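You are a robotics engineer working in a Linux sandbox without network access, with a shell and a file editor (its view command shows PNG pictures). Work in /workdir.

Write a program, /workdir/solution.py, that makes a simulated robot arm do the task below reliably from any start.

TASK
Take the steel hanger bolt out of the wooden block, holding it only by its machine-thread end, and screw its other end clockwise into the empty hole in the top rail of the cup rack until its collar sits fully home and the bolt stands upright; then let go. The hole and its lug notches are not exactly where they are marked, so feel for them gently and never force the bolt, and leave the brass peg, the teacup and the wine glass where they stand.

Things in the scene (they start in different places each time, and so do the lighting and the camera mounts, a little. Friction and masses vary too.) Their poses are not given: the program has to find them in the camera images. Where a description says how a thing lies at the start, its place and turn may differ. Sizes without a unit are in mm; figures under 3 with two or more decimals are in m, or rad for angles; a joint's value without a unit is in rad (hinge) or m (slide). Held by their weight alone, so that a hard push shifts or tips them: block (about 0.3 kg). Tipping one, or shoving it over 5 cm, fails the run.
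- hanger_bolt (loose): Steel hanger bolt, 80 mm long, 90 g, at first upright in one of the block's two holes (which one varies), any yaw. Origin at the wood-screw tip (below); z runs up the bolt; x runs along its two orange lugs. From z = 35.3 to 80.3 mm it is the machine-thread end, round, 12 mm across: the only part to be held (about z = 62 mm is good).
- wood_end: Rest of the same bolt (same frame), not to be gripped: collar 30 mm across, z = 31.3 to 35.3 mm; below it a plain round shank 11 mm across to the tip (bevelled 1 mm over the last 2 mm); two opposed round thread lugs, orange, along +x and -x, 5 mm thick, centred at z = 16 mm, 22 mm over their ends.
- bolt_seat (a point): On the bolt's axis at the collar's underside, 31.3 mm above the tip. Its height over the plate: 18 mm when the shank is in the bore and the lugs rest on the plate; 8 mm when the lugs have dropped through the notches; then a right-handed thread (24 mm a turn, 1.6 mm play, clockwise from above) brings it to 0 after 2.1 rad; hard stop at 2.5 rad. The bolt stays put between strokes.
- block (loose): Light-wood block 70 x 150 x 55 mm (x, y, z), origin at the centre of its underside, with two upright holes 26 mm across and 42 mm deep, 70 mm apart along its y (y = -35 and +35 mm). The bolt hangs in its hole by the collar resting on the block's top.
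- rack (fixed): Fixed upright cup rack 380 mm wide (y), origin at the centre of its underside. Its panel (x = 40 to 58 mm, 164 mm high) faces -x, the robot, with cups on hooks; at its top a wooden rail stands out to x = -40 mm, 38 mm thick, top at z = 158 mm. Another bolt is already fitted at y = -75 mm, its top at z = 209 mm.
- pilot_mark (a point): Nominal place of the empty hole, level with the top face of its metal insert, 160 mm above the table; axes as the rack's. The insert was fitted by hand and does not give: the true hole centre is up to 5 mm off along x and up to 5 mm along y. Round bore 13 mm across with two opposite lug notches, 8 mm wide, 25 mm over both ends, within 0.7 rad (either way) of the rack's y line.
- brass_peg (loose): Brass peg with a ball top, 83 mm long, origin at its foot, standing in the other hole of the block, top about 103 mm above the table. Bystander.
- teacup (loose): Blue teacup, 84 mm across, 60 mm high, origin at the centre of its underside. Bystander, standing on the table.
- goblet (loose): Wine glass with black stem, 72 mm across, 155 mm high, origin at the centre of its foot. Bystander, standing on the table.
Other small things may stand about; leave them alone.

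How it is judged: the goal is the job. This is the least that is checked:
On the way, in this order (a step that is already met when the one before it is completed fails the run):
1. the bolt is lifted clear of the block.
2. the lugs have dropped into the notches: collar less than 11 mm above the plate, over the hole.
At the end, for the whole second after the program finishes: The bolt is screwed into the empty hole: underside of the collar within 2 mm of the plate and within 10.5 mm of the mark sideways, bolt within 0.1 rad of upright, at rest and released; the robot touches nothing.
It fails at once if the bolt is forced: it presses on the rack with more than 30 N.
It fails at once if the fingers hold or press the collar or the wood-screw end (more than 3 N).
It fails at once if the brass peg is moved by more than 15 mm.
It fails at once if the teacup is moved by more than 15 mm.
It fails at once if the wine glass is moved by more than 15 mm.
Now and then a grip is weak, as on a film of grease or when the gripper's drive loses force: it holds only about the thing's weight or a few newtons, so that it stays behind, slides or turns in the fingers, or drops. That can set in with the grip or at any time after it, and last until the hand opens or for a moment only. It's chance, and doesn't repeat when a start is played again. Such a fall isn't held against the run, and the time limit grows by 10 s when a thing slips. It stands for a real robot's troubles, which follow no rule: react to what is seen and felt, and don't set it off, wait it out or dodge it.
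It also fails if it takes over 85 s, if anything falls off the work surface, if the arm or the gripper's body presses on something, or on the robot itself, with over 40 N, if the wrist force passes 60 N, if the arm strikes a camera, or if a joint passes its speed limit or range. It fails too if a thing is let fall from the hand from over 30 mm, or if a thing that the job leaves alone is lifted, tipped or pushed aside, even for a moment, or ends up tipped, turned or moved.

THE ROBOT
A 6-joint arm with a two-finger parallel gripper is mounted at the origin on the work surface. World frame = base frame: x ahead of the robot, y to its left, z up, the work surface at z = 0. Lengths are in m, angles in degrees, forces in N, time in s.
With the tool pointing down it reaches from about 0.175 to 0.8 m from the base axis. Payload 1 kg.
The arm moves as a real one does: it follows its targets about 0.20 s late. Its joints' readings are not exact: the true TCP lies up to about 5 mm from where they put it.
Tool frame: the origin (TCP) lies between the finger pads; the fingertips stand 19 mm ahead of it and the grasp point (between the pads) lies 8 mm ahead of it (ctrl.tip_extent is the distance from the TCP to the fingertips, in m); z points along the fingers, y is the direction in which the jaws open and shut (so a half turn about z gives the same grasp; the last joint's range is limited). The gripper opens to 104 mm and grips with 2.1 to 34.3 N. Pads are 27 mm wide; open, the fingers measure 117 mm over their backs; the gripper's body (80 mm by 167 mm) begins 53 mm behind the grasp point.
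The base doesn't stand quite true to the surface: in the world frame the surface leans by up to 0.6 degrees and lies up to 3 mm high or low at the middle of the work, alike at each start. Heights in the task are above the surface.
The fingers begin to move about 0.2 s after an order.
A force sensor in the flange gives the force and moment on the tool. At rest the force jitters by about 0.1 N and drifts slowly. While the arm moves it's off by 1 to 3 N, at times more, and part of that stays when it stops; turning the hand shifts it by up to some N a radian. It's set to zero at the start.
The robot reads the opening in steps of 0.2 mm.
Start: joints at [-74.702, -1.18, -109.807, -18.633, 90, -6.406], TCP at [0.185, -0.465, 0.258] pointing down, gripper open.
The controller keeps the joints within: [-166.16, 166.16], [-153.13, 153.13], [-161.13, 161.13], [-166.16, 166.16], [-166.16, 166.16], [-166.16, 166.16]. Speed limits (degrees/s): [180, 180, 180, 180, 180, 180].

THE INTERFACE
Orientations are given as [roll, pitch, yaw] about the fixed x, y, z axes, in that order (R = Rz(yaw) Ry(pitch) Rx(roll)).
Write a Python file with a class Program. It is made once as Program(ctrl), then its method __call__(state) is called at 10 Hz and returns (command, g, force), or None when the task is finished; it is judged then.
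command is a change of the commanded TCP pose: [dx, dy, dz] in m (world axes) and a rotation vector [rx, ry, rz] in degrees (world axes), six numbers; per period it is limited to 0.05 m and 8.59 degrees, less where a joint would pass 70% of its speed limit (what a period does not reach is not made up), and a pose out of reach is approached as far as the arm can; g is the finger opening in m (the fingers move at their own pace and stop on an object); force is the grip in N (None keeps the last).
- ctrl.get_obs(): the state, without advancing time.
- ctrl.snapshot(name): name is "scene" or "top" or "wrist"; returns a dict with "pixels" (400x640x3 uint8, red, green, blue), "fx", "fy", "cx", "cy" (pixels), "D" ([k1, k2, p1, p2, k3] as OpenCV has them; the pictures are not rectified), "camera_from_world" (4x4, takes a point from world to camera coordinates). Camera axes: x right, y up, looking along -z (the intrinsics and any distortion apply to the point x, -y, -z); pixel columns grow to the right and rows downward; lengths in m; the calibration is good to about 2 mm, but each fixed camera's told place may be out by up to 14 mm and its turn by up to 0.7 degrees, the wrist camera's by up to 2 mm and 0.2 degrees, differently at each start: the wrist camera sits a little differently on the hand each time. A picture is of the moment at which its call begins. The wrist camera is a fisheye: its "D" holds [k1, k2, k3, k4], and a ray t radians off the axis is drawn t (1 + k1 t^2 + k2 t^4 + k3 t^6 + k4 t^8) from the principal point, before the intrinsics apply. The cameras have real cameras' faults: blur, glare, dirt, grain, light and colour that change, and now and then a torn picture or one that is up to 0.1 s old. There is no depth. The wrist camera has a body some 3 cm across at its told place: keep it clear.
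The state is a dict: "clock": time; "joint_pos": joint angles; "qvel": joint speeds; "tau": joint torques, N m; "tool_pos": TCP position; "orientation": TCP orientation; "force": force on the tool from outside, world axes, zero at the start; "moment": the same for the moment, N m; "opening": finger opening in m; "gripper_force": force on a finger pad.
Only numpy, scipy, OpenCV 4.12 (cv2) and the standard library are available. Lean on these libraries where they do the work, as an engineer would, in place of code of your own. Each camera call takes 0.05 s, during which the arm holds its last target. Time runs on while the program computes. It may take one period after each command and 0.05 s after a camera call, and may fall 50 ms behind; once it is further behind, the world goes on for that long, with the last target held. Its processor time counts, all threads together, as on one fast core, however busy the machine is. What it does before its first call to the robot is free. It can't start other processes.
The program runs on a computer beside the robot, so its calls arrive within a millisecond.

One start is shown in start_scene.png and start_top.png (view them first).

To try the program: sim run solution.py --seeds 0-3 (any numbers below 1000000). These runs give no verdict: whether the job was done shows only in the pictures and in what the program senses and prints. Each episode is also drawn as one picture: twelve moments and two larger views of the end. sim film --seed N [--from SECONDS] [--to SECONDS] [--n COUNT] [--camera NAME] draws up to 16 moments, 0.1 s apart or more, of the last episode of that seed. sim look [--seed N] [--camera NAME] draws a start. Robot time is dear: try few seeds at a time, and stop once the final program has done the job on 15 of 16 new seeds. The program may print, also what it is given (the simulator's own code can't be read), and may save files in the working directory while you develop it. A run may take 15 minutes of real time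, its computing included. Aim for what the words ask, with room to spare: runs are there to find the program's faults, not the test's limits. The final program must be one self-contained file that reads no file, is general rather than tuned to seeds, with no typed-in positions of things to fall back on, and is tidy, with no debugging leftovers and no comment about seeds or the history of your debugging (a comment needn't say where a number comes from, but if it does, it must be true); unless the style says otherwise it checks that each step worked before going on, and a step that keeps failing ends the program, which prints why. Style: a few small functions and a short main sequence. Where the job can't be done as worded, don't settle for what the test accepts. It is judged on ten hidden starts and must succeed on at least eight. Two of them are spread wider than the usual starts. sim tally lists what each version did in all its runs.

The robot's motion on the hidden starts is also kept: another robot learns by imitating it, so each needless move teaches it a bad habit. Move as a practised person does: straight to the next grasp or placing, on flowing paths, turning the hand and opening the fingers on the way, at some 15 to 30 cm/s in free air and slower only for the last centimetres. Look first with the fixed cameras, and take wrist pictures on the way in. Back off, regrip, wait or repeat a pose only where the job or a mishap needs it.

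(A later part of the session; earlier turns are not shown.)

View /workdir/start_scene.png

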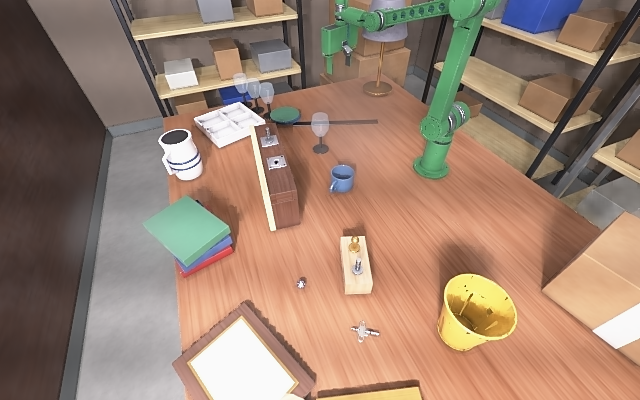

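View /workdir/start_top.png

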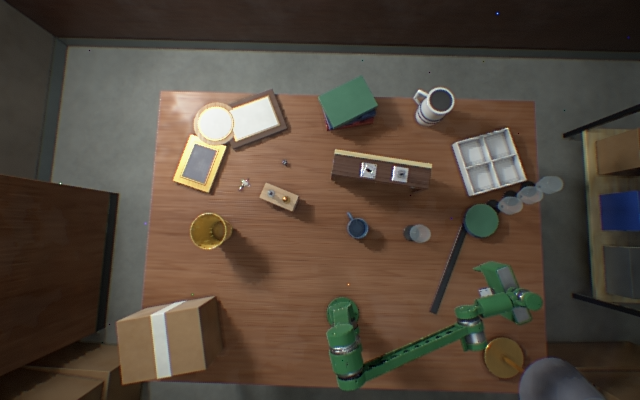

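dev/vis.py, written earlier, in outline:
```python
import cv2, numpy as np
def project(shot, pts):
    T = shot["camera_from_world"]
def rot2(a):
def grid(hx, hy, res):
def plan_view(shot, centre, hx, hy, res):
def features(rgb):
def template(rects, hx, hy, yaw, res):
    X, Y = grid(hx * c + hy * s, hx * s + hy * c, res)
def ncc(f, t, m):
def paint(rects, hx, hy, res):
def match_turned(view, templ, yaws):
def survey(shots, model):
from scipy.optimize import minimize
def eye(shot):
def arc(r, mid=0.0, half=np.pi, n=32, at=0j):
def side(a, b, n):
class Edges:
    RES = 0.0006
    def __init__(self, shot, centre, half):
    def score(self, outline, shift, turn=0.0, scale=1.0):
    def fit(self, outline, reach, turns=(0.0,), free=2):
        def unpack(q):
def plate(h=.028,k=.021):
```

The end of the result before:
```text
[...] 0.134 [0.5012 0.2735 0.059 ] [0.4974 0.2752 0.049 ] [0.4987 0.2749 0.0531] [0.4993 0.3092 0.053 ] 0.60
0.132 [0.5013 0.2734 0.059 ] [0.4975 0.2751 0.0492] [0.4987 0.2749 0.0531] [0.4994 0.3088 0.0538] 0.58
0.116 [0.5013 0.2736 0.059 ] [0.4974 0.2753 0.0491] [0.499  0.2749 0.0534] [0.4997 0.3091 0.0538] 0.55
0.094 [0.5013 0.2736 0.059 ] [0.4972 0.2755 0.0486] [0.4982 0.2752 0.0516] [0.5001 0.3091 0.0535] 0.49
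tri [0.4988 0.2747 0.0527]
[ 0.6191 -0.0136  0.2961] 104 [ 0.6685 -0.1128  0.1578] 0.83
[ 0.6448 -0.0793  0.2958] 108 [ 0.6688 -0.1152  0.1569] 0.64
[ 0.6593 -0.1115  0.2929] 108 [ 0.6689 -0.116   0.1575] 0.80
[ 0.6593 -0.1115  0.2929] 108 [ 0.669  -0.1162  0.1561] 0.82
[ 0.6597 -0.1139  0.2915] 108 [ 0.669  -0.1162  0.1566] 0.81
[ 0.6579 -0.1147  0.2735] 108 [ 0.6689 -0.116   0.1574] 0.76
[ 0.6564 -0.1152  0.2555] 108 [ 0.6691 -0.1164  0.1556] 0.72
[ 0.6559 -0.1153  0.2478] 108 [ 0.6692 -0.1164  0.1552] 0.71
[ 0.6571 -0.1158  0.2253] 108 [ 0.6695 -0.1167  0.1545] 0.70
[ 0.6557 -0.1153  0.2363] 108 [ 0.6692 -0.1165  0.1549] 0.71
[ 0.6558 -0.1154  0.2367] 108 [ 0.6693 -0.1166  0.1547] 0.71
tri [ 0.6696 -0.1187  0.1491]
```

```bash
cd /workdir; cat > dev/a6.py <<'E'
import pickle,glob,cv2,numpy as np,sys,time
sys.path.insert(0,'dev');from vis import *
from scipy.spatial.transform import Rotation as Rot
np.set_printoptions(precision=4,suppress=True,linewidth=220)
rows=[]
for f,zb in zip(sorted(glob.glob('data/h*')),(.055,.057,.053)):
    info,log,shots=pickle.load(open(f,'rb'))
    g=[l for l in log if l['tag']=='close'][-1]['st']['tool_pos'];cz=zb+.004-g[2]
    R=[];CH=None
    for i,n,w in shots:
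        l=log[i]
        if n!='wrist' or not l['tag']:continue
        if CH is None:
            T=np.eye(4);T[:3,:3]=Rot.from_euler('xyz',l['st']['orientation'],degrees=True).as_matrix()*[1,-1,-1];T[:3,3]=l['st']['tool_pos'];CH=w['camera_from_world']@T
        w=dict(w,camera_from_world=CH);c=np.array([0,0,cz]);E=Edges(w,c,.03)
        lean=complex(*(c-E.eye)[:2]);a=np.angle(-lean);k=(E.eye[2]-cz)/(E.eye[2]-cz+.004)
        o=arc(.015,a,.9,20);o2=arc(.015*k,a,.9,20,lean*(k-1))
        p,_,sc,*_=E.fit(np.hstack([o,o2]),.006);p1=E.fit(o,.006)
        phi=a+np.radians(np.arange(-90,91,5))
        pts=p+np.stack([.0102*np.cos(phi),.0102*np.sin(phi),0*phi-.0203],-1)
        red=np.log((w['pixels'][...,0]+10.)/(w['pixels'][...,1]+10.)).astype('f4')
        S=lambda q:cv2.remap(red,project(w,q)[None].astype('f4'),None,cv2.INTER_LINEAR)[0]
        v=S(pts);out=S(pts+.004*np.stack([np.cos(phi),np.sin(phi),0*phi],-1))
        print(l['tag'],'%.3f'%l['st']['tool_pos'][2],p[:2]*1000,'%.2f'%sc,p1[0][:2]*1000,'%.2f'%p1[2],'lug %.0f %.2f out %.2f'%(np.degrees(phi[v.argmax()]-a),v.max(),out[v.argmax()]),'%.2f'%(v-np.maximum(out,np.median(out))).max())
        if l['st']['opening']>.03: print('  full',E.fit(bolt_outline(c,E.eye),.006)[0]*1000)
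for i in range(16):
    d=pickle.load(open(f'data/s{i}.pkl','rb'));sh=[d['top'],d['scene']];ps=survey(sh,RACK)[0];A=[]
    for s,r in zip(sh,ps):
        c=np.array([*(r[:2]+rot2(r[2])@[0,.05]),.16]);E=Edges(s,c,.055);p,t,sc,sft,_=E.fit(plate()[:,:56],.014,r[2]+np.radians([-5,0,5]))
        ts=r[2]+np.pi/2+np.linspace(-.8,.8,33);x,y=grid(.004,.004,.002);sh_,tt=(a.ravel() for a in np.meshgrid((x+1j*y).ravel()+sft,ts))
        ks=E.score(KEY,sh_,tt);A.append([np.degrees(tt[ks.argmax()]),ks.max()])
        rows.append(cv2.resize(E.rgb[...,::-1],(240,240)).clip(0,255).astype('u1'));a=tt[ks.argmax()];cv2.line(rows[-1],(30,30),(int(30+25*np.sin(a)),int(30+25*np.cos(a))),(0,0,255),2)
    print(i,np.round(A,2).tolist())
cv2.imwrite('pics/m.png',np.vstack([np.hstack(rows[i*8:i*8+8]) for i in range(4)]))
d=pickle.load(open('data/s1.pkl','rb'))
cv2.imwrite('pics/o.png',np.vstack([np.hstack([plan_view(d[n],np.array([.3,.5,z]),.15,.15,.001)[::-1,::-1,::-1] for z in(.1,.12,.14,.16)]) for n in('top','scene')]).astype('u1'))
E
python3 dev/a6.py
```

View /workdir/pics/m.png

View /workdir/pics/o.png

```text
close 0.095 [-1.192  -0.5597] 0.69 [-0.045  -1.6996] 0.71 lug -50 0.16 out 0.13 0.03
  full [  0.1118  -1.3622 -35.2866]
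lift 0.094 [-1.216   0.1788] 0.77 [-0.2322 -0.3875] 0.83 lug 20 0.16 out 0.12 0.03
lift 0.094 [-1.2142  0.2325] 0.76 [-0.194  -0.3744] 0.82 lug 5 0.16 out 0.12 0.03
lift 0.112 [ 4.7549 -1.2588] 0.85 [ 5.3944 -1.4263] 0.94 lug -65 0.23 out 0.14 0.09
lift 0.143 [-1.8526  0.3154] 0.57 [-0.9497  0.1731] 0.68 lug -20 0.55 out 0.24 0.35
lift 0.164 [-1.7488  0.1255] 0.69 [-0.9318  0.0148] 0.78 lug -15 0.55 out 0.16 0.39
lift 0.164 [-1.7144  0.1611] 0.69 [-0.9189 -0.0006] 0.79 lug -15 0.55 out 0.17 0.38
lift 0.191 [-1.5814  0.6671] 0.70 [-0.9323  0.5068] 0.80 lug -20 0.54 out 0.11 0.42
carry 0.252 [-1.6124  0.6647] 0.67 [-0.9329  0.6212] 0.83 lug -20 0.59 out 0.24 0.35
carry 0.289 [-1.608   0.6694] 0.70 [-0.7813  0.6102] 0.88 lug -20 0.55 out 0.23 0.32
carry 0.297 [-2.134   0.1589] 0.63 [-0.9583  0.5955] 0.73 lug -15 0.53 out 0.14 0.37
carry 0.297 [-1.5707  0.2133] 0.73 [-0.624  -0.4101] 0.87 lug -20 0.52 out 0.24 0.27
carry 0.296 [-2.0761  0.1986] 0.69 [-0.5984 -0.2238] 0.86 lug -10 0.52 out 0.25 0.26
carry 0.295 [-1.6089 -0.6007] 0.44 [-0.942  -0.8333] 0.57 lug -10 0.47 out -0.06 0.36
touch 0.293 [-2.5275  0.1781] 0.52 [-1.3632 -0.6161] 0.64 lug -10 0.66 out -0.07 0.47
touch 0.293 [-2.5696  0.1569] 0.52 [-1.3133 -0.5977] 0.64 lug -10 0.64 out -0.05 0.48
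touch 0.283 [-2.4142  0.2639] 0.46 [-1.5364 -0.6483] 0.59 lug -10 0.63 out -0.06 0.68
touch 0.266 [-0.375  -0.8875] 0.32 [-2.4853  1.0096] 0.39 lug 70 0.09 out -0.05 0.14
touch 0.248 [-1.3237  1.748 ] 0.44 [-0.0606  0.9556] 0.53 lug -20 0.59 out -0.06 0.65
up 0.226 [-1.0511  0.0878] 0.53 [-0.2057  0.1444] 0.74 lug -15 0.40 out -0.04 0.44
up 0.237 [-1.7827  1.1979] 0.37 [-0.1003  0.5395] 0.51 lug -15 0.59 out -0.06 0.64
up 0.238 [-1.4538  1.5304] 0.39 [-0.1924  0.5383] 0.53 lug -20 0.58 out -0.05 0.63
close 0.094 [-0.211  -0.5164] 0.62 [ 0.5631 -0.4536] 0.68 lug -50 0.13 out 0.11 0.01
  full [  0.6244  -1.0527 -33.1529]
lift 0.094 [-0.2845  0.6088] 0.66 [0.7993 0.3386] 0.69 lug -65 0.13 out 0.11 0.01
lift 0.095 [ 1.6012 -0.9988] 0.60 [ 2.1607 -0.6684] 0.68 lug -75 0.22 out 0.11 0.11
lift 0.122 [-0.7642  0.7775] 0.57 [-0.0659  0.7388] 0.64 lug -35 0.29 out 0.25 0.04
lift 0.152 [-1.0921  0.3103] 0.65 [-0.3542  0.2085] 0.77 lug 30 0.23 out 0.25 0.02
lift 0.164 [-0.9146  0.3619] 0.70 [-0.263   0.2134] 0.80 lug -5 0.21 out 0.29 0.02
lift 0.167 [-0.823   0.3838] 0.71 [-0.2296  0.2122] 0.81 lug -5 0.22 out 0.28 0.02
lift 0.211 [-0.5524  0.308 ] 0.69 [-0.0801  0.5671] 0.76 lug -60 0.20 out 0.13 0.06
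carry 0.268 [-0.7952  0.5926] 0.70 [-0.1851  0.5837] 0.81 lug -60 0.25 out 0.20 0.04
carry 0.294 [-0.7806  0.6061] 0.71 [-0.0761  0.8594] 0.85 lug -5 0.25 out 0.24 0.02
carry 0.297 [-0.5877  1.1938] 0.77 [-0.0316  1.085 ] 0.92 lug -10 0.24 out 0.22 0.03
carry 0.297 [-0.4774  1.1194] 0.76 [0.202  0.9898] 0.90 lug 35 0.22 out 0.22 0.01
carry 0.296 [-0.3457  0.757 ] 0.71 [0.2968 0.7051] 0.84 lug -40 0.23 out 0.22 0.01
carry 0.296 [-0.202  0.612] 0.72 [0.5561 0.5139] 0.87 lug 25 0.22 out 0.21 0.01
carry 0.296 [-1.0732  0.5355] 0.67 [0.6079 0.3957] 0.81 lug -30 0.22 out 0.21 0.01
carry 0.296 [0.4272 0.0432] 0.54 [0.5935 0.1005] 0.65 lug 65 0.05 out -0.06 0.12
touch 0.293 [-1.2244  0.9038] 0.48 [0.2634 0.0064] 0.54 lug 45 0.16 out 0.06 0.10
touch 0.293 [-1.2  1.2] 0.48 [0.2614 0.0286] 0.55 lug 40 0.17 out -0.05 0.12
touch 0.282 [-1.1912  1.5022] 0.38 [-1.1173  2.3927] 0.42 lug 50 0.14 out -0.03 0.16
touch 0.266 [0.4806 0.2139] 0.47 [ 1.6058 -0.0713] 0.52 lug 65 0.10 out -0.07 0.16
touch 0.248 [-0.9128  1.5594] 0.44 [0.7429 0.9699] 0.60 lug 65 0.11 out -0.07 0.18
up 0.224 [1.0211 0.6055] 0.48 [1.0937 0.6948] 0.62 lug -55 0.29 out 0.12 0.16
up 0.235 [0.5749 0.7887] 0.49 [0.6481 0.6878] 0.63 lug 75 0.06 out 0.05 0.05
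up 0.236 [0.564  0.9342] 0.48 [0.6652 0.6871] 0.62 lug 75 0.07 out 0.05 0.07
close 0.094 [-1.699   0.1047] 0.56 [-0.9353  0.0451] 0.64 lug -30 0.13 out 0.10 0.03
  full [ -0.5495  -0.5713 -36.9279]
lift 0.094 [-1.4181  1.1928] 0.67 [-0.8161  1.0347] 0.72 lug -50 0.15 out 0.09 0.05
lift 0.094 [-1.4276  1.1817] 0.66 [-0.7788  0.9942] 0.71 lug -50 0.15 out 0.09 0.06
lift 0.111 [ 4.4652 -0.5702] 0.68 [ 5.103  -0.9069] 0.77 lug -60 0.29 out 0.10 0.18
lift 0.142 [-2.0059  0.6854] 0.64 [-1.1924  0.5104] 0.75 lug 15 0.51 out 0.23 0.28
lift 0.163 [-2.0108  0.2908] 0.66 [-1.2078  0.1622] 0.76 lug 15 0.53 out 0.23 0.30
lift 0.164 [-2.0108  0.2908] 0.67 [-1.2066  0.1729] 0.76 lug 15 0.55 out 0.23 0.32
lift 0.191 [-2.0071  0.3832] 0.66 [-1.1512  0.4243] 0.76 lug 25 0.47 out 0.11 0.36
carry 0.252 [-1.9988  0.4487] 0.69 [-1.1873  0.4663] 0.80 lug 20 0.50 out 0.05 0.30
carry 0.288 [-1.8797  0.5758] 0.76 [-1.1107  0.5195] 0.88 lug 20 0.50 out 0.21 0.29
carry 0.296 [-1.7681  0.904 ] 0.83 [-0.9954  0.8283] 0.95 lug 20 0.49 out 0.20 0.28
carry 0.297 [-1.6396  1.1368] 0.83 [-0.9432  1.0165] 0.95 lug 15 0.45 out 0.21 0.24
carry 0.296 [-1.5376  1.0255] 0.77 [-0.8535  0.907 ] 0.89 lug 15 0.44 out 0.21 0.23
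carry 0.296 [-1.2647  0.3128] 0.68 [-0.6056  0.2435] 0.83 lug 20 0.42 out 0.20 0.22
carry 0.296 [-2.1996  0.6634] 0.48 [-0.6638  0.2622] 0.58 lug 25 0.47 out 0.17 0.31
touch 0.293 [-2.3232 -0.0325] 0.43 [-0.8754 -0.5241] 0.57 lug 15 0.48 out -0.07 0.52
touch 0.293 [-2.2912  0.175 ] 0.44 [-0.8188 -0.55  ] 0.58 lug 15 0.48 out -0.06 0.53
touch 0.291 [-2.2163  0.2318] 0.43 [-0.8394 -0.6242] 0.56 lug 25 0.48 out -0.06 0.54
touch 0.273 [-2.1368 -0.0175] 0.41 [-0.7275 -0.2248] 0.49 lug 25 0.49 out -0.06 0.54
touch 0.256 [-2.508  -0.2998] 0.30 [-0.1931  3.8743] 0.33 lug 30 0.48 out -0.06 0.54
touch 0.248 [-2.0703  2.153 ] 0.37 [-0.9604  2.4219] 0.41 lug 15 0.49 out -0.06 0.55
up 0.225 [-1.9359  0.2457] 0.47 [-0.2934  0.1981] 0.67 lug 30 0.47 out -0.06 0.52
up 0.236 [-2.0736  0.0307] 0.42 [-0.3744  0.2722] 0.52 lug 25 0.48 out -0.07 0.54
up 0.237 [-2.0763  0.0947] 0.43 [-0.3752  0.3056] 0.53 lug 25 0.49 out -0.07 0.54
0 [[78.0, 0.59], [86.59, 0.49]]
1 [[92.86, 0.6], [87.41, 0.42]]
2 [[43.62, 0.61], [52.22, 0.52]]
3 [[122.05, 0.63], [130.65, 0.49]]
4 [[109.51, 0.43], [106.65, 0.45]]
5 [[104.05, 0.73], [98.59, 0.51]]
6 [[75.41, 0.4], [75.41, 0.65]]
7 [[90.27, 0.5], [90.0, 0.59]]
8 [[41.03, 0.65], [43.89, 0.6]]
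9 [[130.38, 0.6], [127.51, 0.44]]
10 [[109.51, 0.43], [98.05, 0.55]]
11 [[95.19, 0.66], [95.19, 0.61]]
12 [[37.89, 0.5], [46.49, 0.64]]
13 [[89.73, 0.32], [92.59, 0.44]]
14 [[122.05, 0.6], [113.46, 0.48]]
15 [[80.86, 0.39], [98.05, 0.48]]
```

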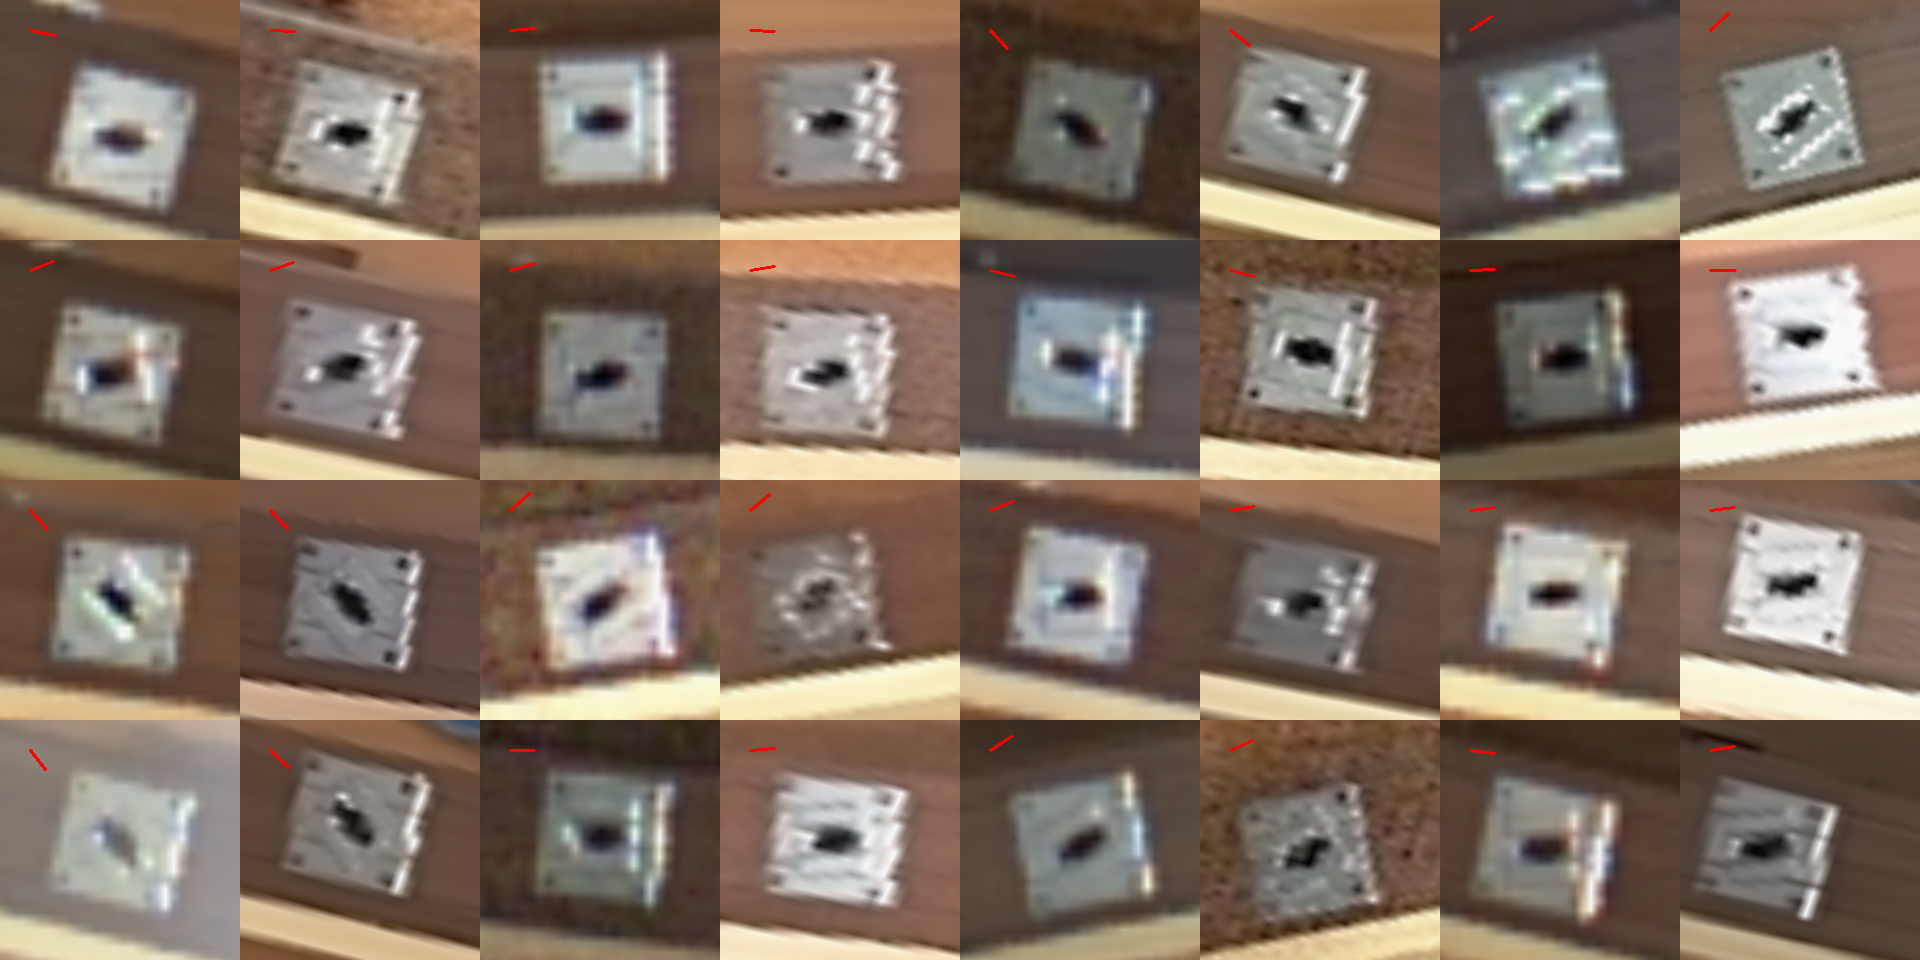

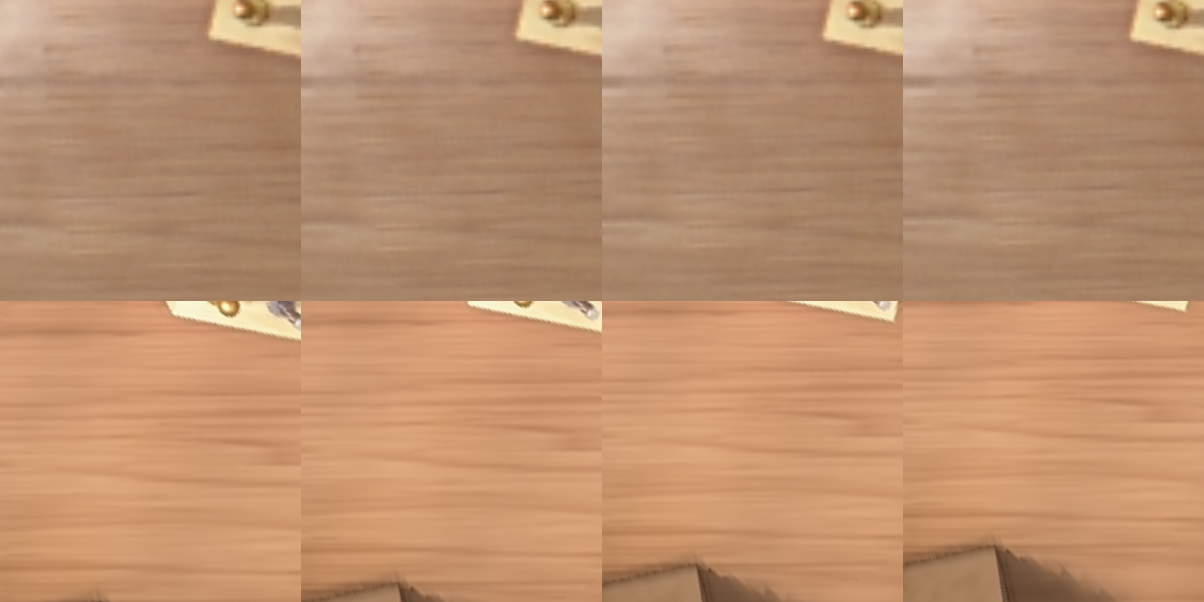

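```bash
cd /workdir; cat > solution.py <<'E'
"""Take the hanger bolt out of the block and screw it into the cup rack.

The fixed cameras find block and rack, the wrist camera refines bolt and hole on
the way in, and bore, notches and thread are then found by touch.
Units are m, rad, N and s.  Points in a level plane are complex numbers x + iy.
"""
from collections import deque
from dataclasses import dataclass, field

import cv2
import numpy as np
from scipy.optimize import minimize
from scipy.spatial.transform import Rotation

cv2.setNumThreads(1)
DEG = np.pi / 180

# Robot
HOME_TARGET = (0.185, -0.465, 0.258)     # the commanded TCP at the start
WRIST_RANGE = 162 * DEG                  # usable travel of the last joint, either way
SENSOR_TO_BOLT = 0.23
OPEN, GRIP = 0.042, 30.0

# Bolt, block and rack
COLLAR_RADIUS, COLLAR_THICK = 0.015, 0.004
STUD_RADIUS, STUD_LENGTH = 0.006, 0.045
HANG = 0.041                             # TCP above the collar's underside when gripping
BLOCK_TOP, BLOCK_HOLE = 0.055, 0.035j
PLATE_TOP, RACK_HOLE = 0.160, 0.05j
ON_TIP, ON_LUGS, ON_THREAD = 0.0313, 0.018, 0.008    # collar heights over the plate
PITCH = 0.024 / (2 * np.pi)
THREAD_TURN = 2.5


class Failed(Exception):
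    """A step cannot be completed; the message says why."""


def flat(p):
    return complex(p[0], p[1])


def point(xy, z):
    return np.stack(np.broadcast_arrays(np.real(xy), np.imag(xy), z), -1)


def spin(angle):
    return np.exp(1j * angle)


def limit(v, most):
    return v * min(1.0, most / max(abs(v), 1e-12))


def half_turns(angle):
    """The angle brought into +-90 degrees."""
    return (angle + np.pi / 2) % np.pi - np.pi / 2


# ---------------------------------------------------------------- pictures

def project(shot, points):
    pose = shot["camera_from_world"]
    x, y, z = np.moveaxis((points @ pose[:3, :3].T + pose[:3, 3]) * [1, -1, -1], -1, 0)
    if len(shot["D"]) == 4:
        radius = np.hypot(x, y) + 1e-12
        angle = np.arctan2(radius, z)
        gain = angle * np.polyval([*shot["D"][::-1], 1], angle ** 2) / radius
    else:
        rays = np.stack([x, y, z], -1)
        if shot["D"].any():
            x, y = cv2.projectPoints(rays.reshape(-1, 3), np.zeros(3), np.zeros(3), np.eye(3),
                                     shot["D"])[0].T.reshape(2, *z.shape) * z
        gain = 1 / z
    return np.stack([shot["fx"] * x * gain + shot["cx"], shot["fy"] * y * gain + shot["cy"]], -1)


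def colours(shot, points):
    """The picture's colours at a 2-D array of points in space."""
    return cv2.remap(shot["pixels"], project(shot, points).astype(np.float32), None,
                     cv2.INTER_LINEAR, borderMode=cv2.BORDER_REPLICATE).astype(np.float32)


def grid(half_x, half_y, step):
    nx, ny = round(half_x / step), round(half_y / step)
    x, y = np.mgrid[-nx:nx + 1, -ny:ny + 1] * step
    return x + 1j * y


def arc(radius, middle=0.0, half=np.pi, count=32, at=0j):
    """An outline is a row of points over a row of their normals."""
    normals = spin(middle + half * np.linspace(-1, 1, 2 * count + 1)[1::2])
    return np.array([at + radius * normals, normals])


def line(a, b, count):
    return np.array([np.linspace(a, b, count), np.full(count, 1j * (b - a) / abs(b - a))])


def rectangle(x, y, count):
    half = np.hstack([line(x - 0.9j * y, x + 0.9j * y, round(count * y / x)),
                      line(-0.9 * x + 1j * y, 0.9 * x + 1j * y, count)])
    return np.hstack([half, -half])


BLOCK_OUTLINE = rectangle(0.035, 0.075, 12)
PLATE_OUTLINE = np.hstack([rectangle(0.028, 0.028, 14)]
                          + [arc(0.0025, count=6, at=(0.021 + 0.021j) * 1j ** i) for i in range(4)])
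KEYHOLE_OUTLINE = np.hstack([sign * part for sign in (1, -1) for part in (
    line(0.006 + 0.004j, 0.012 + 0.004j, 5), line(0.006 - 0.004j, 0.012 - 0.004j, 5),
    line(0.0125 - 0.003j, 0.0125 + 0.003j, 4), arc(0.0065, np.pi / 2, 0.7, 6))])


class Edges:
    """The edges in a picture, redrawn on a level plane around a point."""
    STEP = 0.0007
    LIGHT_AND_HUE = np.float32([[0.33, 1, 0.5], [0.33, 0, -1], [0.33, -1, 0.5]])

    def __init__(self, shot, xy, z, half):
        self.xy, self.z = xy, z
        self.eye = np.linalg.inv(shot["camera_from_world"])[:3, 3]
        view = colours(shot, point(xy + grid(half, half, self.STEP), z))
        view = cv2.GaussianBlur(cv2.transform(np.sqrt(view), self.LIGHT_AND_HUE.T), (0, 0), 1.0)
        slope = cv2.Sobel(view, -1, 0, 1) + 1j * cv2.Sobel(view, -1, 1, 0)
        power = (abs(slope) ** 2).sum(2)
        edges = (slope ** 2).sum(2) / (power + 2 * np.median(power) + 1e-3) ** 0.8
        edges /= np.percentile(abs(edges), 98) + 1e-6
        self.edges = np.dstack([edges.real, edges.imag]).astype(np.float32)

    def score(self, outline, shift, turn=0.0, scale=1.0):
        """How well the outline lies on the edges, for each of the given placings."""
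        shift, turn, scale = (a.reshape(-1, 1) for a in np.broadcast_arrays(shift, turn, scale))
        at = (outline[0] * spin(turn) * scale + shift) / self.STEP + len(self.edges) // 2 * (1 + 1j)
        seen = cv2.remap(self.edges, at.imag.astype(np.float32), at.real.astype(np.float32),
                         cv2.INTER_LINEAR).view(np.complex64)[..., 0]
        return ((seen.conj() @ outline[1] ** 2) * spin(2 * turn[:, 0])).real / outline.shape[1]

    def fit(self, outline, reach, turns=(0.0,), sized=False):
        """Best place of an outline: (xy, z, turn, score).  If sized, its size gives z."""
        shifts, turns = (a.ravel() for a in np.meshgrid(grid(reach, reach, 0.0015), turns))
        k = self.score(outline, shifts, turns).argmax()
        free = 4 if sized else 2

        def placing(q):
            q = np.r_[q, 0, 0]
            return shifts[k] + 0.001 * flat(q), turns[k] + 0.03 * q[2], 1 + 0.02 * q[3]

        best = minimize(lambda q: -self.score(outline, *placing(q))[0], np.zeros(free),
                        method="Nelder-Mead",
                        options={"initial_simplex": np.eye(free + 1, free, -1), "xatol": 0.04,
                                 "fatol": 1e-3, "maxfev": 160})
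        shift, turn, scale = placing(best.x)
        found = self.eye + (point(self.xy + shift, self.z) - self.eye) / scale
        return flat(found), found[2], turn, -best.fun


# ---------------------------------------------------------------- finding things

@dataclass
class Place:
    xy: complex
    z: float
    yaw: float


LIGHT_WOOD, DARK_WOOD, TABLE = (215, 185, 130), (85, 58, 50), (150, 105, 75)
STEEL, METAL = (170, 170, 172), (150, 130, 100)
# Top faces as painted patches: (centre, half length along x, along y, colour).
BLOCK_LOOK = [(0, 0.049, 0.091, TABLE), (0, 0.035, 0.075, LIGHT_WOOD),
              (BLOCK_HOLE, 0.01, 0.01, METAL), (-BLOCK_HOLE, 0.01, 0.01, METAL)]
RACK_LOOK = [(0, 0.07, 0.19, TABLE), (0, 0.04, 0.19, DARK_WOOD), (0.049, 0.009, 0.19, LIGHT_WOOD),
             (RACK_HOLE, 0.03, 0.03, STEEL), (-0.075j, 0.03, 0.03, STEEL)]


def tones(view):
    """Brightness and two hues, in a form in which the lighting only adds an offset."""
    r, g, b = cv2.split(np.log(cv2.GaussianBlur(view, (0, 0), 0.8) + 12))
    return cv2.merge([g, 3 * (r - g), 2 * (g - b)])


def paint(look, step):
    at = grid(*look[0][1:3], step / 3)
    view = np.full(at.shape + (3,), TABLE, np.float32)
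    for centre, x, y, colour in look:
        view[(abs((at - centre).real) <= x) & (abs((at - centre).imag) <= y)] = colour
    return cv2.resize(view, grid(*look[0][1:3], step).shape[::-1], interpolation=cv2.INTER_AREA)


def match(view, template, yaw):
    """Map of how well the template, turned by yaw, matches around each cell of the view."""
    size = np.array(view.shape[1::-1])
    turn = Rotation.from_euler("z", -yaw).as_matrix()[:2, :2]
    canvas = (abs(turn) @ size).astype(int)
    warp = np.c_[turn, (size - 1 - turn @ (canvas - 1)) / 2]
    turned = cv2.warpAffine(view, warp, canvas, flags=cv2.INTER_LINEAR | cv2.WARP_INVERSE_MAP,
                            borderMode=cv2.BORDER_REFLECT)
    warp[:, 2] += turn @ (np.array(template.shape[1::-1]) - 1) / 2
    return cv2.warpAffine(cv2.matchTemplate(turned, template, cv2.TM_CCOEFF_NORMED), warp, size)


def search_table(shots, look, z, yaws, away_from=()):
    """Where each fixed camera sees the thing that suits both best, or None."""
    step = 0.007
    cells = 0.48 + grid(0.35, 0.58, step)
    allowed = (abs(cells) > 0.2) & (abs(cells) < 0.8) & (cells.real > 0.17)
    for xy in away_from:
        allowed &= abs(cells - xy) > 0.08
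    template = tones(paint(look, step))
    views = [tones(colours(shot, point(cells, z))) for shot in shots]
    scores = np.array([[match(view, template, yaw) for yaw in yaws] for view in views])
    both = sum(np.array([cv2.dilate(s, np.ones((5, 5))) for s in one]) for one in scores)
    both = both.max(0) * allowed
    if both.max() < 0.9:
        return None
    near = abs(cells - cells.flat[both.argmax()]) < 4.5 * step
    best = [np.unravel_index(one[:, near].argmax(), (len(yaws), near.sum())) for one in scores]
    return [Place(cells[near][cell], z, yaws[k]) for k, cell in best]


def average(places):
    return Place(np.mean([p.xy for p in places]), np.mean([p.z for p in places]),
                 places[0].yaw + np.mean([half_turns(p.yaw - places[0].yaw) for p in places]))


def median(places):
    x, y, z, yaw = np.median([[p.xy.real, p.xy.imag, p.z, p.yaw] for p in places], 0)
    return Place(complex(x, y), z, yaw)


def see_hole(shot, guess, rack_yaw, reach, sized=True):
    """The keyhole, its yaw that of the notches, or None."""
    edges = Edges(shot, guess.xy, guess.z, 0.038 + reach)
    xy, z, yaw, score = edges.fit(PLATE_OUTLINE, reach, rack_yaw + np.r_[-5, 0, 5] * DEG, sized)
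    if score < 0.4 or abs(z - PLATE_TOP) > 0.018:
        return None
    scale = (edges.eye[2] - guess.z) / (edges.eye[2] - z)
    centre = flat(edges.eye) + (xy - flat(edges.eye)) * scale - guess.xy
    shifts, turns = (a.ravel() for a in np.meshgrid(centre + grid(0.002, 0.002, 0.001),
                                                    yaw + np.pi / 2 + np.linspace(-0.8, 0.8, 41)))
    return Place(xy, z, turns[edges.score(KEYHOLE_OUTLINE, shifts, turns, scale).argmax()])


def see_block(shot, guess, reach, turns):
    edges = Edges(shot, guess.xy, guess.z, 0.088 + reach)
    *place, score = edges.fit(BLOCK_OUTLINE, reach, guess.yaw + turns, sized=True)
    return Place(*place) if score > 0.35 and abs(place[1] - BLOCK_TOP) < 0.015 else None


def yellowness(shot, xy, z):
    red, _, blue = np.median(colours(shot, point(xy + grid(0.009, 0.009, 0.002), z)), (0, 1))
    return (red - blue) / (red + blue + 1)


def see_bolt(shot, guess):
    """The standing bolt (z: its collar's underside), or None."""
    top = guess.z + COLLAR_THICK
    edges = Edges(shot, guess.xy, top, 0.045)
    lean = guess.xy - flat(edges.eye)
    scale = (edges.eye[2] - top) / (edges.eye[2] - top - STUD_LENGTH)
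    end, across = lean * (scale - 1), STUD_RADIUS * 1j * lean / abs(lean)
    outline = np.hstack([arc(COLLAR_RADIUS, np.angle(-lean), 2.5, 36),
                         arc(STUD_RADIUS * scale, np.angle(lean), np.pi / 2, 8, end),
                         line(across, end + across * scale, 6),
                         line(-across, end - across * scale, 6)])
    xy, _, _, score = edges.fit(outline, 0.009)
    return Place(xy, guess.z, 0.0) if score > 0.3 else None


@dataclass
class Hold:
    """How the bolt sits in the hand, in hand axes (x towards the camera, z up)."""
    offset: complex                      # its axis
    hang: float                          # its collar's underside below the TCP, when gripped
    slides: deque = field(default_factory=lambda: deque([0.0] * 3, 3))
    sideways: list = field(default_factory=list)
    lugs: list = field(default_factory=list)

    @property
    def slide(self):
        """How far the bolt has slid out of the fingers."""
        slide = np.median(self.slides)
        return slide if abs(slide) > 0.004 else 0.0

    @property
    def axis(self):
        return complex(self.offset.real, np.median(self.sideways or [0.0]))

    def lug_angle(self):
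        """Direction of the lugs and how far that may be off; unseen lugs lie crosswise."""
        seen = [angle for angle in self.lugs if angle is not None]
        if len(seen) * 2 > len(self.lugs):
            return np.median(seen), 15 * DEG
        return 77 * DEG, 40 * DEG

    def watch(self, shot, free=True):
        """Follow the collar's rim in a picture in hand axes; in free air also the lugs."""
        top = COLLAR_THICK - self.hang - self.slide
        edges = Edges(shot, self.axis, top, 0.028)
        towards = flat(edges.eye) - self.axis
        xy, _, _, score = edges.fit(arc(COLLAR_RADIUS, np.angle(towards), 0.9, 20), 0.006)
        if score < 0.35:
            return
        depth = edges.eye[2] - top
        self.slides.append(self.slide + depth * (towards.real / (edges.eye[0] - xy.real) - 1))
        if free:
            self.sideways.append(xy.imag)
            angles = np.angle(towards) + np.arange(-75, 76, 3) * DEG
            rings = xy + np.outer([0.0102, 0.0142], spin(angles))
            rgb = colours(shot, point(rings, top - 0.0203)) + 10
            lug, behind = np.log(rgb[..., 0] / rgb[..., 1])
            orange = lug - np.maximum(behind, np.median(behind))
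            peak = orange > 0.7 * orange.max()
            self.lugs.append(angles[peak].mean() if orange.max() > 0.15 else None)


# ---------------------------------------------------------------- moving

def approach(gap, speed, most, accel, dt):
    """The next speed on a smooth path that comes to rest after the gap."""
    braking = np.sqrt((accel * dt / 2) ** 2 + 2 * accel * abs(gap)) - accel * dt / 2
    return speed + limit(limit(gap / dt, min(most, braking)) - speed, 1.6 * accel * dt)


class Arm:
    """The readings and the commanded pose of a hand that points straight down."""

    def __init__(self, ctrl):
        self.ctrl = ctrl
        self.heights = deque(maxlen=4)
        self.update(ctrl.get_obs())
        self.aim_xy, self.aim_z, self.aim_yaw = flat(HOME_TARGET), HOME_TARGET[2], self.yaw
        self.speed = [0j, 0.0, 0.0]
        self.jaws = self.opening
        self.tare()

    def update(self, state):
        self.state, self.dt = state, 0.1
        self.xy, self.z = flat(state["tool_pos"]), state["tool_pos"][2]
        self.opening = state["opening"]
        joints = state["joint_pos"] * DEG
        self.wrist = joints[5]
        self.yaw = joints[0] - joints[5]
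        self.heights.append(self.z)

    def tare(self):
        self.zero = np.r_[self.state["force"], self.state["moment"]]

    @property
    def load(self):
        """Upward force, sideways force and twist on the bolt since the last tare."""
        _, _, up, mx, my, twist = np.r_[self.state["force"], self.state["moment"]] - self.zero
        return up, complex(-my, mx) / SENSOR_TO_BOLT, twist

    def resync(self):
        """At rest in free air the command and the readings agree."""
        self.aim_xy, self.aim_z, self.aim_yaw = self.xy, self.z, self.yaw

    def look(self):
        """A wrist picture, in world axes and in hand axes."""
        self.dt += 0.05
        shot = self.ctrl.snapshot("wrist")
        hand = np.eye(4)
        hand[:3, :3] = Rotation.from_euler("xyz", self.state["orientation"], True).as_matrix() * [1, -1, -1]
        hand[:3, 3] = self.state["tool_pos"]
        return shot, dict(shot, camera_from_world=shot["camera_from_world"] @ hand)

    def step(self, xy=0j, z=0.0, yaw=0.0):
        self.aim_xy, self.aim_z, self.aim_yaw = self.aim_xy + xy, self.aim_z + z, self.aim_yaw + yaw
        self.speed = [xy / self.dt, z / self.dt, yaw / self.dt]
        return [xy.real, xy.imag, z, 0, 0, yaw / DEG], self.jaws, GRIP

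    def steer(self, xy, z, yaw, climb=0.22):
        """One period of a smooth move towards a pose."""
        gaps = xy - self.aim_xy, z - self.aim_z, yaw - self.aim_yaw
        most = 0.27, climb, 8 * DEG / self.dt
        return self.step(*(approach(*each, self.dt) * self.dt
                           for each in zip(gaps, self.speed, most, (0.45, 0.45, 3.0))))

    def move(self, xy, z, yaw, climb=0.22):
        for _ in range(80):
            if abs(self.xy - xy) < 0.002 and abs(self.z - z) < 0.002 and abs(self.yaw - yaw) < 2 * DEG:
                return
            yield self.steer(xy, z, yaw, climb)
        raise Failed("the arm does not reach its goal")

    def set_jaws(self, opening):
        """Open or shut the fingers and wait for them."""
        self.jaws = opening
        for tick in range(12):
            before = self.opening
            yield self.steer(self.aim_xy, self.aim_z, self.aim_yaw)
            if tick >= 3 and abs(self.opening - before) < 0.0003:
                return

    @property
    def holding(self):
        return abs(self.opening - 2 * STUD_RADIUS) < 0.003


# ---------------------------------------------------------------- the job

class Program:
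    def __init__(self, ctrl):
        self.ctrl, self.arm = ctrl, Arm(ctrl)
        self.script = self.main()

    def __call__(self, state):
        self.arm.update(state)
        try:
            return next(self.script, None)
        except Failed as why:
            print("Stopped:", why)
            return None

    def main(self):
        self.survey()
        for _ in range(4):
            if (yield from self.pick()) and (yield from self.carry()):
                break
            yield from self.back_off()
        else:
            raise Failed("the bolt does not stay in the fingers")
        yield from self.find_bore()
        yield from self.screw_home()
        yield from self.let_go()
        print("The bolt is home.")

    def survey(self):
        """Find rack, hole and block with the fixed cameras."""
        for _ in range(3):
            shots = [self.ctrl.snapshot(name) for name in ("top", "scene")]
            racks = search_table(shots, RACK_LOOK, PLATE_TOP, np.arange(-42, 43, 6) * DEG)
            if not racks:
                continue
            self.rack = average(racks)
            self.rail = self.rack.xy + np.linspace(-0.19j, 0.19j, 20) * spin(self.rack.yaw)
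            blocks = search_table(shots, BLOCK_LOOK, BLOCK_TOP, np.arange(-84, 85, 12) * DEG, self.rail)
            if blocks:
                break
        else:
            raise Failed("the fixed cameras do not show the rack and the block")
        self.block = average(blocks)
        marks = [Place(r.xy + RACK_HOLE * spin(r.yaw), r.z, r.yaw + np.pi / 2) for r in racks]
        self.hole = average([see_hole(shot, mark, rack.yaw, 0.012, sized=False) or mark
                             for shot, mark, rack in zip(shots, marks, racks)])
        self.arm.update(self.ctrl.get_obs())

    def pick(self):
        """Fly to the bolt, looking on the way in, and grip it.  True if it is in the fingers."""
        arm = self.arm
        arm.jaws = OPEN
        roomy = abs(self.rail - self.block.xy).min() > 0.2
        yaw = self.rack.yaw + (60 * DEG if roomy else 0)
        blocks, bolts, votes = deque(maxlen=3), deque(maxlen=3), 0.0
        bolt, sure = self.block, False
        for _ in range(120):
            gap = abs(bolt.xy - arm.aim_xy)
            if gap < 0.17 and (not sure or arm.z > bolt.z + HANG + 0.015):
                shot, _ = arm.look()
                wide = len(blocks) < 2
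                seen = see_block(shot, self.block, 0.03 if wide else 0.009,
                                 np.arange(-12, 13, 4) * DEG if wide else np.zeros(1))
                if seen:
                    blocks.append(seen)
                    self.block = median(blocks)
                    hole = BLOCK_HOLE * spin(seen.yaw)
                    votes += yellowness(shot, seen.xy - hole, seen.z) - yellowness(shot, seen.xy + hole, seen.z)
                    guess = Place(seen.xy + hole * np.sign(votes), self.block.z, 0.0)
                    bolts.append(see_bolt(shot, guess) or guess)
                    bolt = median(bolts)
                    sure = abs(votes) > 0.2 and sum(abs(b.xy - bolt.xy) < 0.002 for b in bolts) >= 2
                elif not sure:
                    blocks.clear()
            grip_z = bolt.z + HANG
            lined_up = sure and abs(arm.xy - bolt.xy) < 0.012 and gap < 0.005
            if lined_up and arm.z < grip_z + 0.004:
                break
            if arm.z > grip_z + 0.035:
                arm.tare()
            elif arm.load[0] > 8:
                return False
            z = grip_z if lined_up else min(grip_z + 0.045 + 1.5 * gap, HOME_TARGET[2])
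            yield arm.steer(bolt.xy, z, yaw, 0.09 if arm.aim_z < grip_z + 0.03 else 0.18)
        else:
            raise Failed("the wrist camera does not show the bolt in the block")
        arm.jaws = 0.0
        yield arm.steer(bolt.xy, grip_z, yaw)
        bolt = see_bolt(arm.look()[0], bolt) or bolt
        yield from arm.set_jaws(0.0)
        self.hold = Hold((bolt.xy - arm.xy) / spin(arm.yaw), arm.z - bolt.z)
        return arm.holding

    def entry_yaw(self, near):
        """The hand's yaw with the lugs just short of the notches and the most wrist travel left."""
        lug, doubt = self.hold.lug_angle()
        yaws = near + half_turns(self.hole.yaw - lug + doubt + 7 * DEG - near) + np.pi * np.r_[-1:2]
        wrists = np.angle(self.hole.xy) - yaws
        shortfall = np.maximum(wrists + 2 * doubt + THREAD_TURN + 10 * DEG - WRIST_RANGE, 0)
        beyond = np.maximum(-WRIST_RANGE - wrists, 0)
        k = np.argmin(10 * shortfall + 20 * beyond + abs(yaws - near))
        return yaws[k] - beyond[k]

    def carry(self):
        """Lift the bolt out and bring its tip over the hole.  False if it is lost on the way."""
        arm, hold = self.arm, self.hold
        start_xy, start_z, yaw = arm.aim_xy, arm.aim_z, arm.aim_yaw
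        holes, steady = deque(maxlen=3), 0
        for _ in range(120):
            if not arm.holding:
                return False
            gap = abs(self.hole.xy - arm.xy)
            if arm.z > start_z + 0.04:
                shot, in_hand = arm.look()
                hold.watch(in_hand, free=gap > 0.03)
                if gap < 0.12:
                    seen = see_hole(shot, self.hole, self.rack.yaw, 0.021 if len(holes) < 3 else 0.009)
                    if seen:
                        holes.append(seen)
                        self.hole = median(holes)
                        steady = steady + 1 if abs(seen.xy - self.hole.xy) < 0.001 else 0
                if len(hold.lugs) >= 2:
                    yaw = self.entry_yaw(yaw)
            xy = self.hole.xy - hold.axis * spin(yaw)
            touch_z = self.hole.z + ON_TIP + hold.hang + hold.slide
            lined_up = steady >= 2 and abs(arm.xy - xy) < 0.002 and abs(arm.yaw - yaw) < 4 * DEG
            if lined_up and arm.z < touch_z + 0.009:
                return True
            z = touch_z + (0.004 if lined_up else min(0.02 + 0.5 * abs(arm.aim_xy - xy), 0.045))
            if arm.aim_z < start_z + 0.1:
                xy = start_xy
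            yield arm.steer(xy, z, yaw, 0.1 if arm.aim_z < start_z + 0.02 else 0.22)
        raise Failed("the wrist camera does not show the hole")

    def back_off(self):
        """Open the hand and rise for a fresh look at the block."""
        arm = self.arm
        yield from arm.set_jaws(OPEN)
        yield from arm.move(arm.aim_xy, max(arm.aim_z, self.block.z + HANG + 0.06), arm.aim_yaw)

    @property
    def height(self):
        """The collar's height over the plate."""
        return self.arm.z - self.hold.hang - self.hole.z

    def press(self, turn=0.0, shift=0j, lead=0.003):
        """One period of leaning on the bolt, giving way sideways and turning it clockwise.

        The arm is springy, so a target a little below the hand makes a light, bounded push.
        """
        arm = self.arm
        if not arm.holding:
            raise Failed("the bolt has left the fingers at the rack")
        up, side, _ = arm.load
        lead -= 0.0003 * max(up - 8, 0)
        give = limit(0.00012 * (side - limit(side, 0.8)), 0.0005)
        orbit = self.hold.axis * (spin(arm.aim_yaw) - spin(arm.aim_yaw - turn))
        return arm.step(orbit + (shift or give), limit(arm.z - lead - arm.aim_z, 0.002), -turn)

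    def sink(self):
        """Lower the bolt until it rests on something."""
        arm = self.arm
        for tick in range(60):
            yield self.press()
            if tick >= 3 and arm.heights[-3] - arm.z < 0.0004:
                return

    def find_bore(self):
        """Lower the tip into the bore; if it lands on the plate, feel along a small spiral."""
        arm = self.arm
        self.hold.hang += self.hold.slide
        arm.tare()
        yield from self.sink()
        if self.height > (ON_TIP + ON_LUGS) / 2:
            landed, angle, at = arm.z, 0.0, 0j
            while arm.z > landed - 0.0022:
                if abs(at) > 0.008:
                    raise Failed("the bore cannot be felt")
                angle += 0.0008 / max(abs(at), 0.001)
                before, at = at, 0.0022 * angle / (2 * np.pi) * spin(angle)
                yield self.press(shift=at - before, lead=0.002)
            yield from self.sink()

    def screw_home(self):
        arm = self.arm
        if self.height > (ON_LUGS + ON_THREAD) / 2:
            self.hole.z += self.height - ON_LUGS
            while self.height > ON_LUGS - 0.001:
                if arm.wrist > WRIST_RANGE:
                    raise Failed("no notch")
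                yield self.press(3.2 * DEG)
            yield from self.sink()
        start = arm.yaw
        twists = deque([arm.load[2]] * 8, 8)
        while start - arm.aim_yaw < 2.9 and arm.wrist < WRIST_RANGE:
            twists.append(arm.load[2])
            if twists[-1] - np.median(twists) > 0.1:
                break
            yield self.press((6 if self.height > 0.002 else 2) * DEG)
        for _ in range(6):
            yield self.press()

    def let_go(self):
        arm = self.arm
        yield arm.step(arm.xy - arm.aim_xy, arm.z - arm.aim_z, arm.yaw - arm.aim_yaw)
        arm.speed = [0j, 0.0, 0.0]
        yield from arm.set_jaws(OPEN)
        yield from arm.move(arm.aim_xy, arm.aim_z + 0.055, arm.aim_yaw)
E
cat > dev/wrap.txt <<'E'

import pickle,time,zlib,sys
_P=Program
class _C:
    def __init__(s,c,o): s.c=c;s.o=o;s.tip_extent=c.tip_extent
    def get_obs(s): return s.c.get_obs()
    def snapshot(s,n):
        w=s.c.snapshot(n);s.o.shots.append((len(s.o.log),n,w));return w
class Program(_P):
    def __init__(s,ctrl):
        s.log=[];s.shots=[];s.t={};super().__init__(_C(ctrl,s))
    def where(s):
        g=s.script;n=[]
        while g is not None and hasattr(g,'gi_code'): n.append(g.gi_code.co_name);g=g.gi_yieldfrom
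        return '.'.join(n[1:])
    def __call__(s,st):
        try: r=super().__call__(st)
        except Exception:
            import traceback;traceback.print_exc();r=None
        a=s.arm;h=getattr(s,'hold',None);w=s.where()
        if not s.log or s.log[-1]['tag']!=w: s.t[len(s.log)]='%s@%.1f'%(w.split('.')[-1] if '.' in w else w.upper(),st['clock'])
        s.log.append(dict(st=st,tag=w,aim=(a.aim_xy,a.aim_z,a.aim_yaw),load=a.load,hole=dict(vars(s.hole)) if hasattr(s,'hole') else None,block=dict(vars(s.block)) if hasattr(s,'block') else None,
            h=s.height if h else np.nan,hold=h and dict(axis=h.axis,hang=h.hang,slides=list(h.slides),lugs=list(h.lugs),lug=h.lug_angle())))
        r=HOOK(s,st,r)
        if r is None:
            name='/workdir/data/r%d.pkl'%(time.time_ns()//1000%10**10);print(name,' '.join(s.t.values()))
            sh=s.shots if len(s.shots)<75 else s.shots[:2]+s.shots[2::len(s.shots)//70+1]
            pickle.dump((s.log,sh),open(name,'wb'))
        return r
def HOOK(s,st,r): return r
E
cat > dev/run.sh <<'E'
cd /workdir; cat solution.py dev/wrap.txt $2 > dev/t.py; sim run dev/t.py --seeds $1
E
cat > dev/show.py <<'E'
import pickle,sys,numpy as np
log,sh=pickle.load(open(sys.argv[1],'rb'));a,b=map(float,sys.argv[2:4])
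for i,l in enumerate(log):
    s=l['st']
    if not a<=s['clock']<=b: continue
    p=s['tool_pos']*1e3;xy,z,yw=l['aim'];u,sd,tw=l['load'];H=l['hold'];ho=l['hole']
    print('%5.2f %-16s p %.1f %.1f %.1f e %4.1f %4.1f %4.1f yaw %.1f e %.1f j6 %.0f h %.1f F %.1f s %.1f %.1f tw %.3f o %.1f g %.0f'%(s['clock'],l['tag'][-16:],*p,xy.real*1e3-p[0],xy.imag*1e3-p[1],z*1e3-p[2],s['joint_pos'][0]-s['joint_pos'][5],np.degrees(yw)-s['joint_pos'][0]+s['joint_pos'][5],s['joint_pos'][5],l['h']*1e3,u,sd.real,sd.imag,tw,s['opening']*1e3,s['gripper_force']),
      ('hole %.1f %.1f %.1f %.0f ax %.1f %.1f sl %.1f lug %s'%(ho['xy'].real*1e3,ho['xy'].imag*1e3,ho['z']*1e3,np.degrees(ho['yaw']),H['axis'].real*1e3,H['axis'].imag*1e3,H['slides'][-1]*1e3,H['lugs'][-1:] and H['lugs'][-1] and round(np.degrees(H['lugs'][-1])))) if H and 'carry' in l['tag'] else ('sl %.1f'%(H['slides'][-1]*1e3) if H else ''))
E
rm data/f*; sh dev/run.sh 3-4
```

```text
seed 3: ran (21.59 s, 0.09 s of it while the program computed)
  peaks (forces smoothed over 0.04 s; joint_speed as a share of its limit): {'wrist_N': 6.7, 'joint_speed': 0.5}
  printed:
    The bolt is home.
    /workdir/data/r7460105261.pkl PICK@0.0 set_jaws@4.8 CARRY@5.2 sink@9.4 SCREW_HOME@12.6 LET_GO@18.7 set_jaws@18.8 move@19.4 @20.3
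seed 4: ran (21.56 s, 0.31 s of it while the program computed)
  peaks (forces smoothed over 0.04 s; joint_speed as a share of its limit): {'wrist_N': 9.15, 'joint_speed': 0.4}
  printed:
    The bolt is home.
    /workdir/data/r7452168454.pkl PICK@0.0 set_jaws@4.8 CARRY@5.3 sink@9.3 SCREW_HOME@11.9 LET_GO@18.7 set_jaws@18.8 move@19.4 @20.3
seed 3 drawn, picture: /workdir/pics/film_24_3.png
seed 4 drawn, picture: /workdir/pics/film_24_4.png
2 run
```

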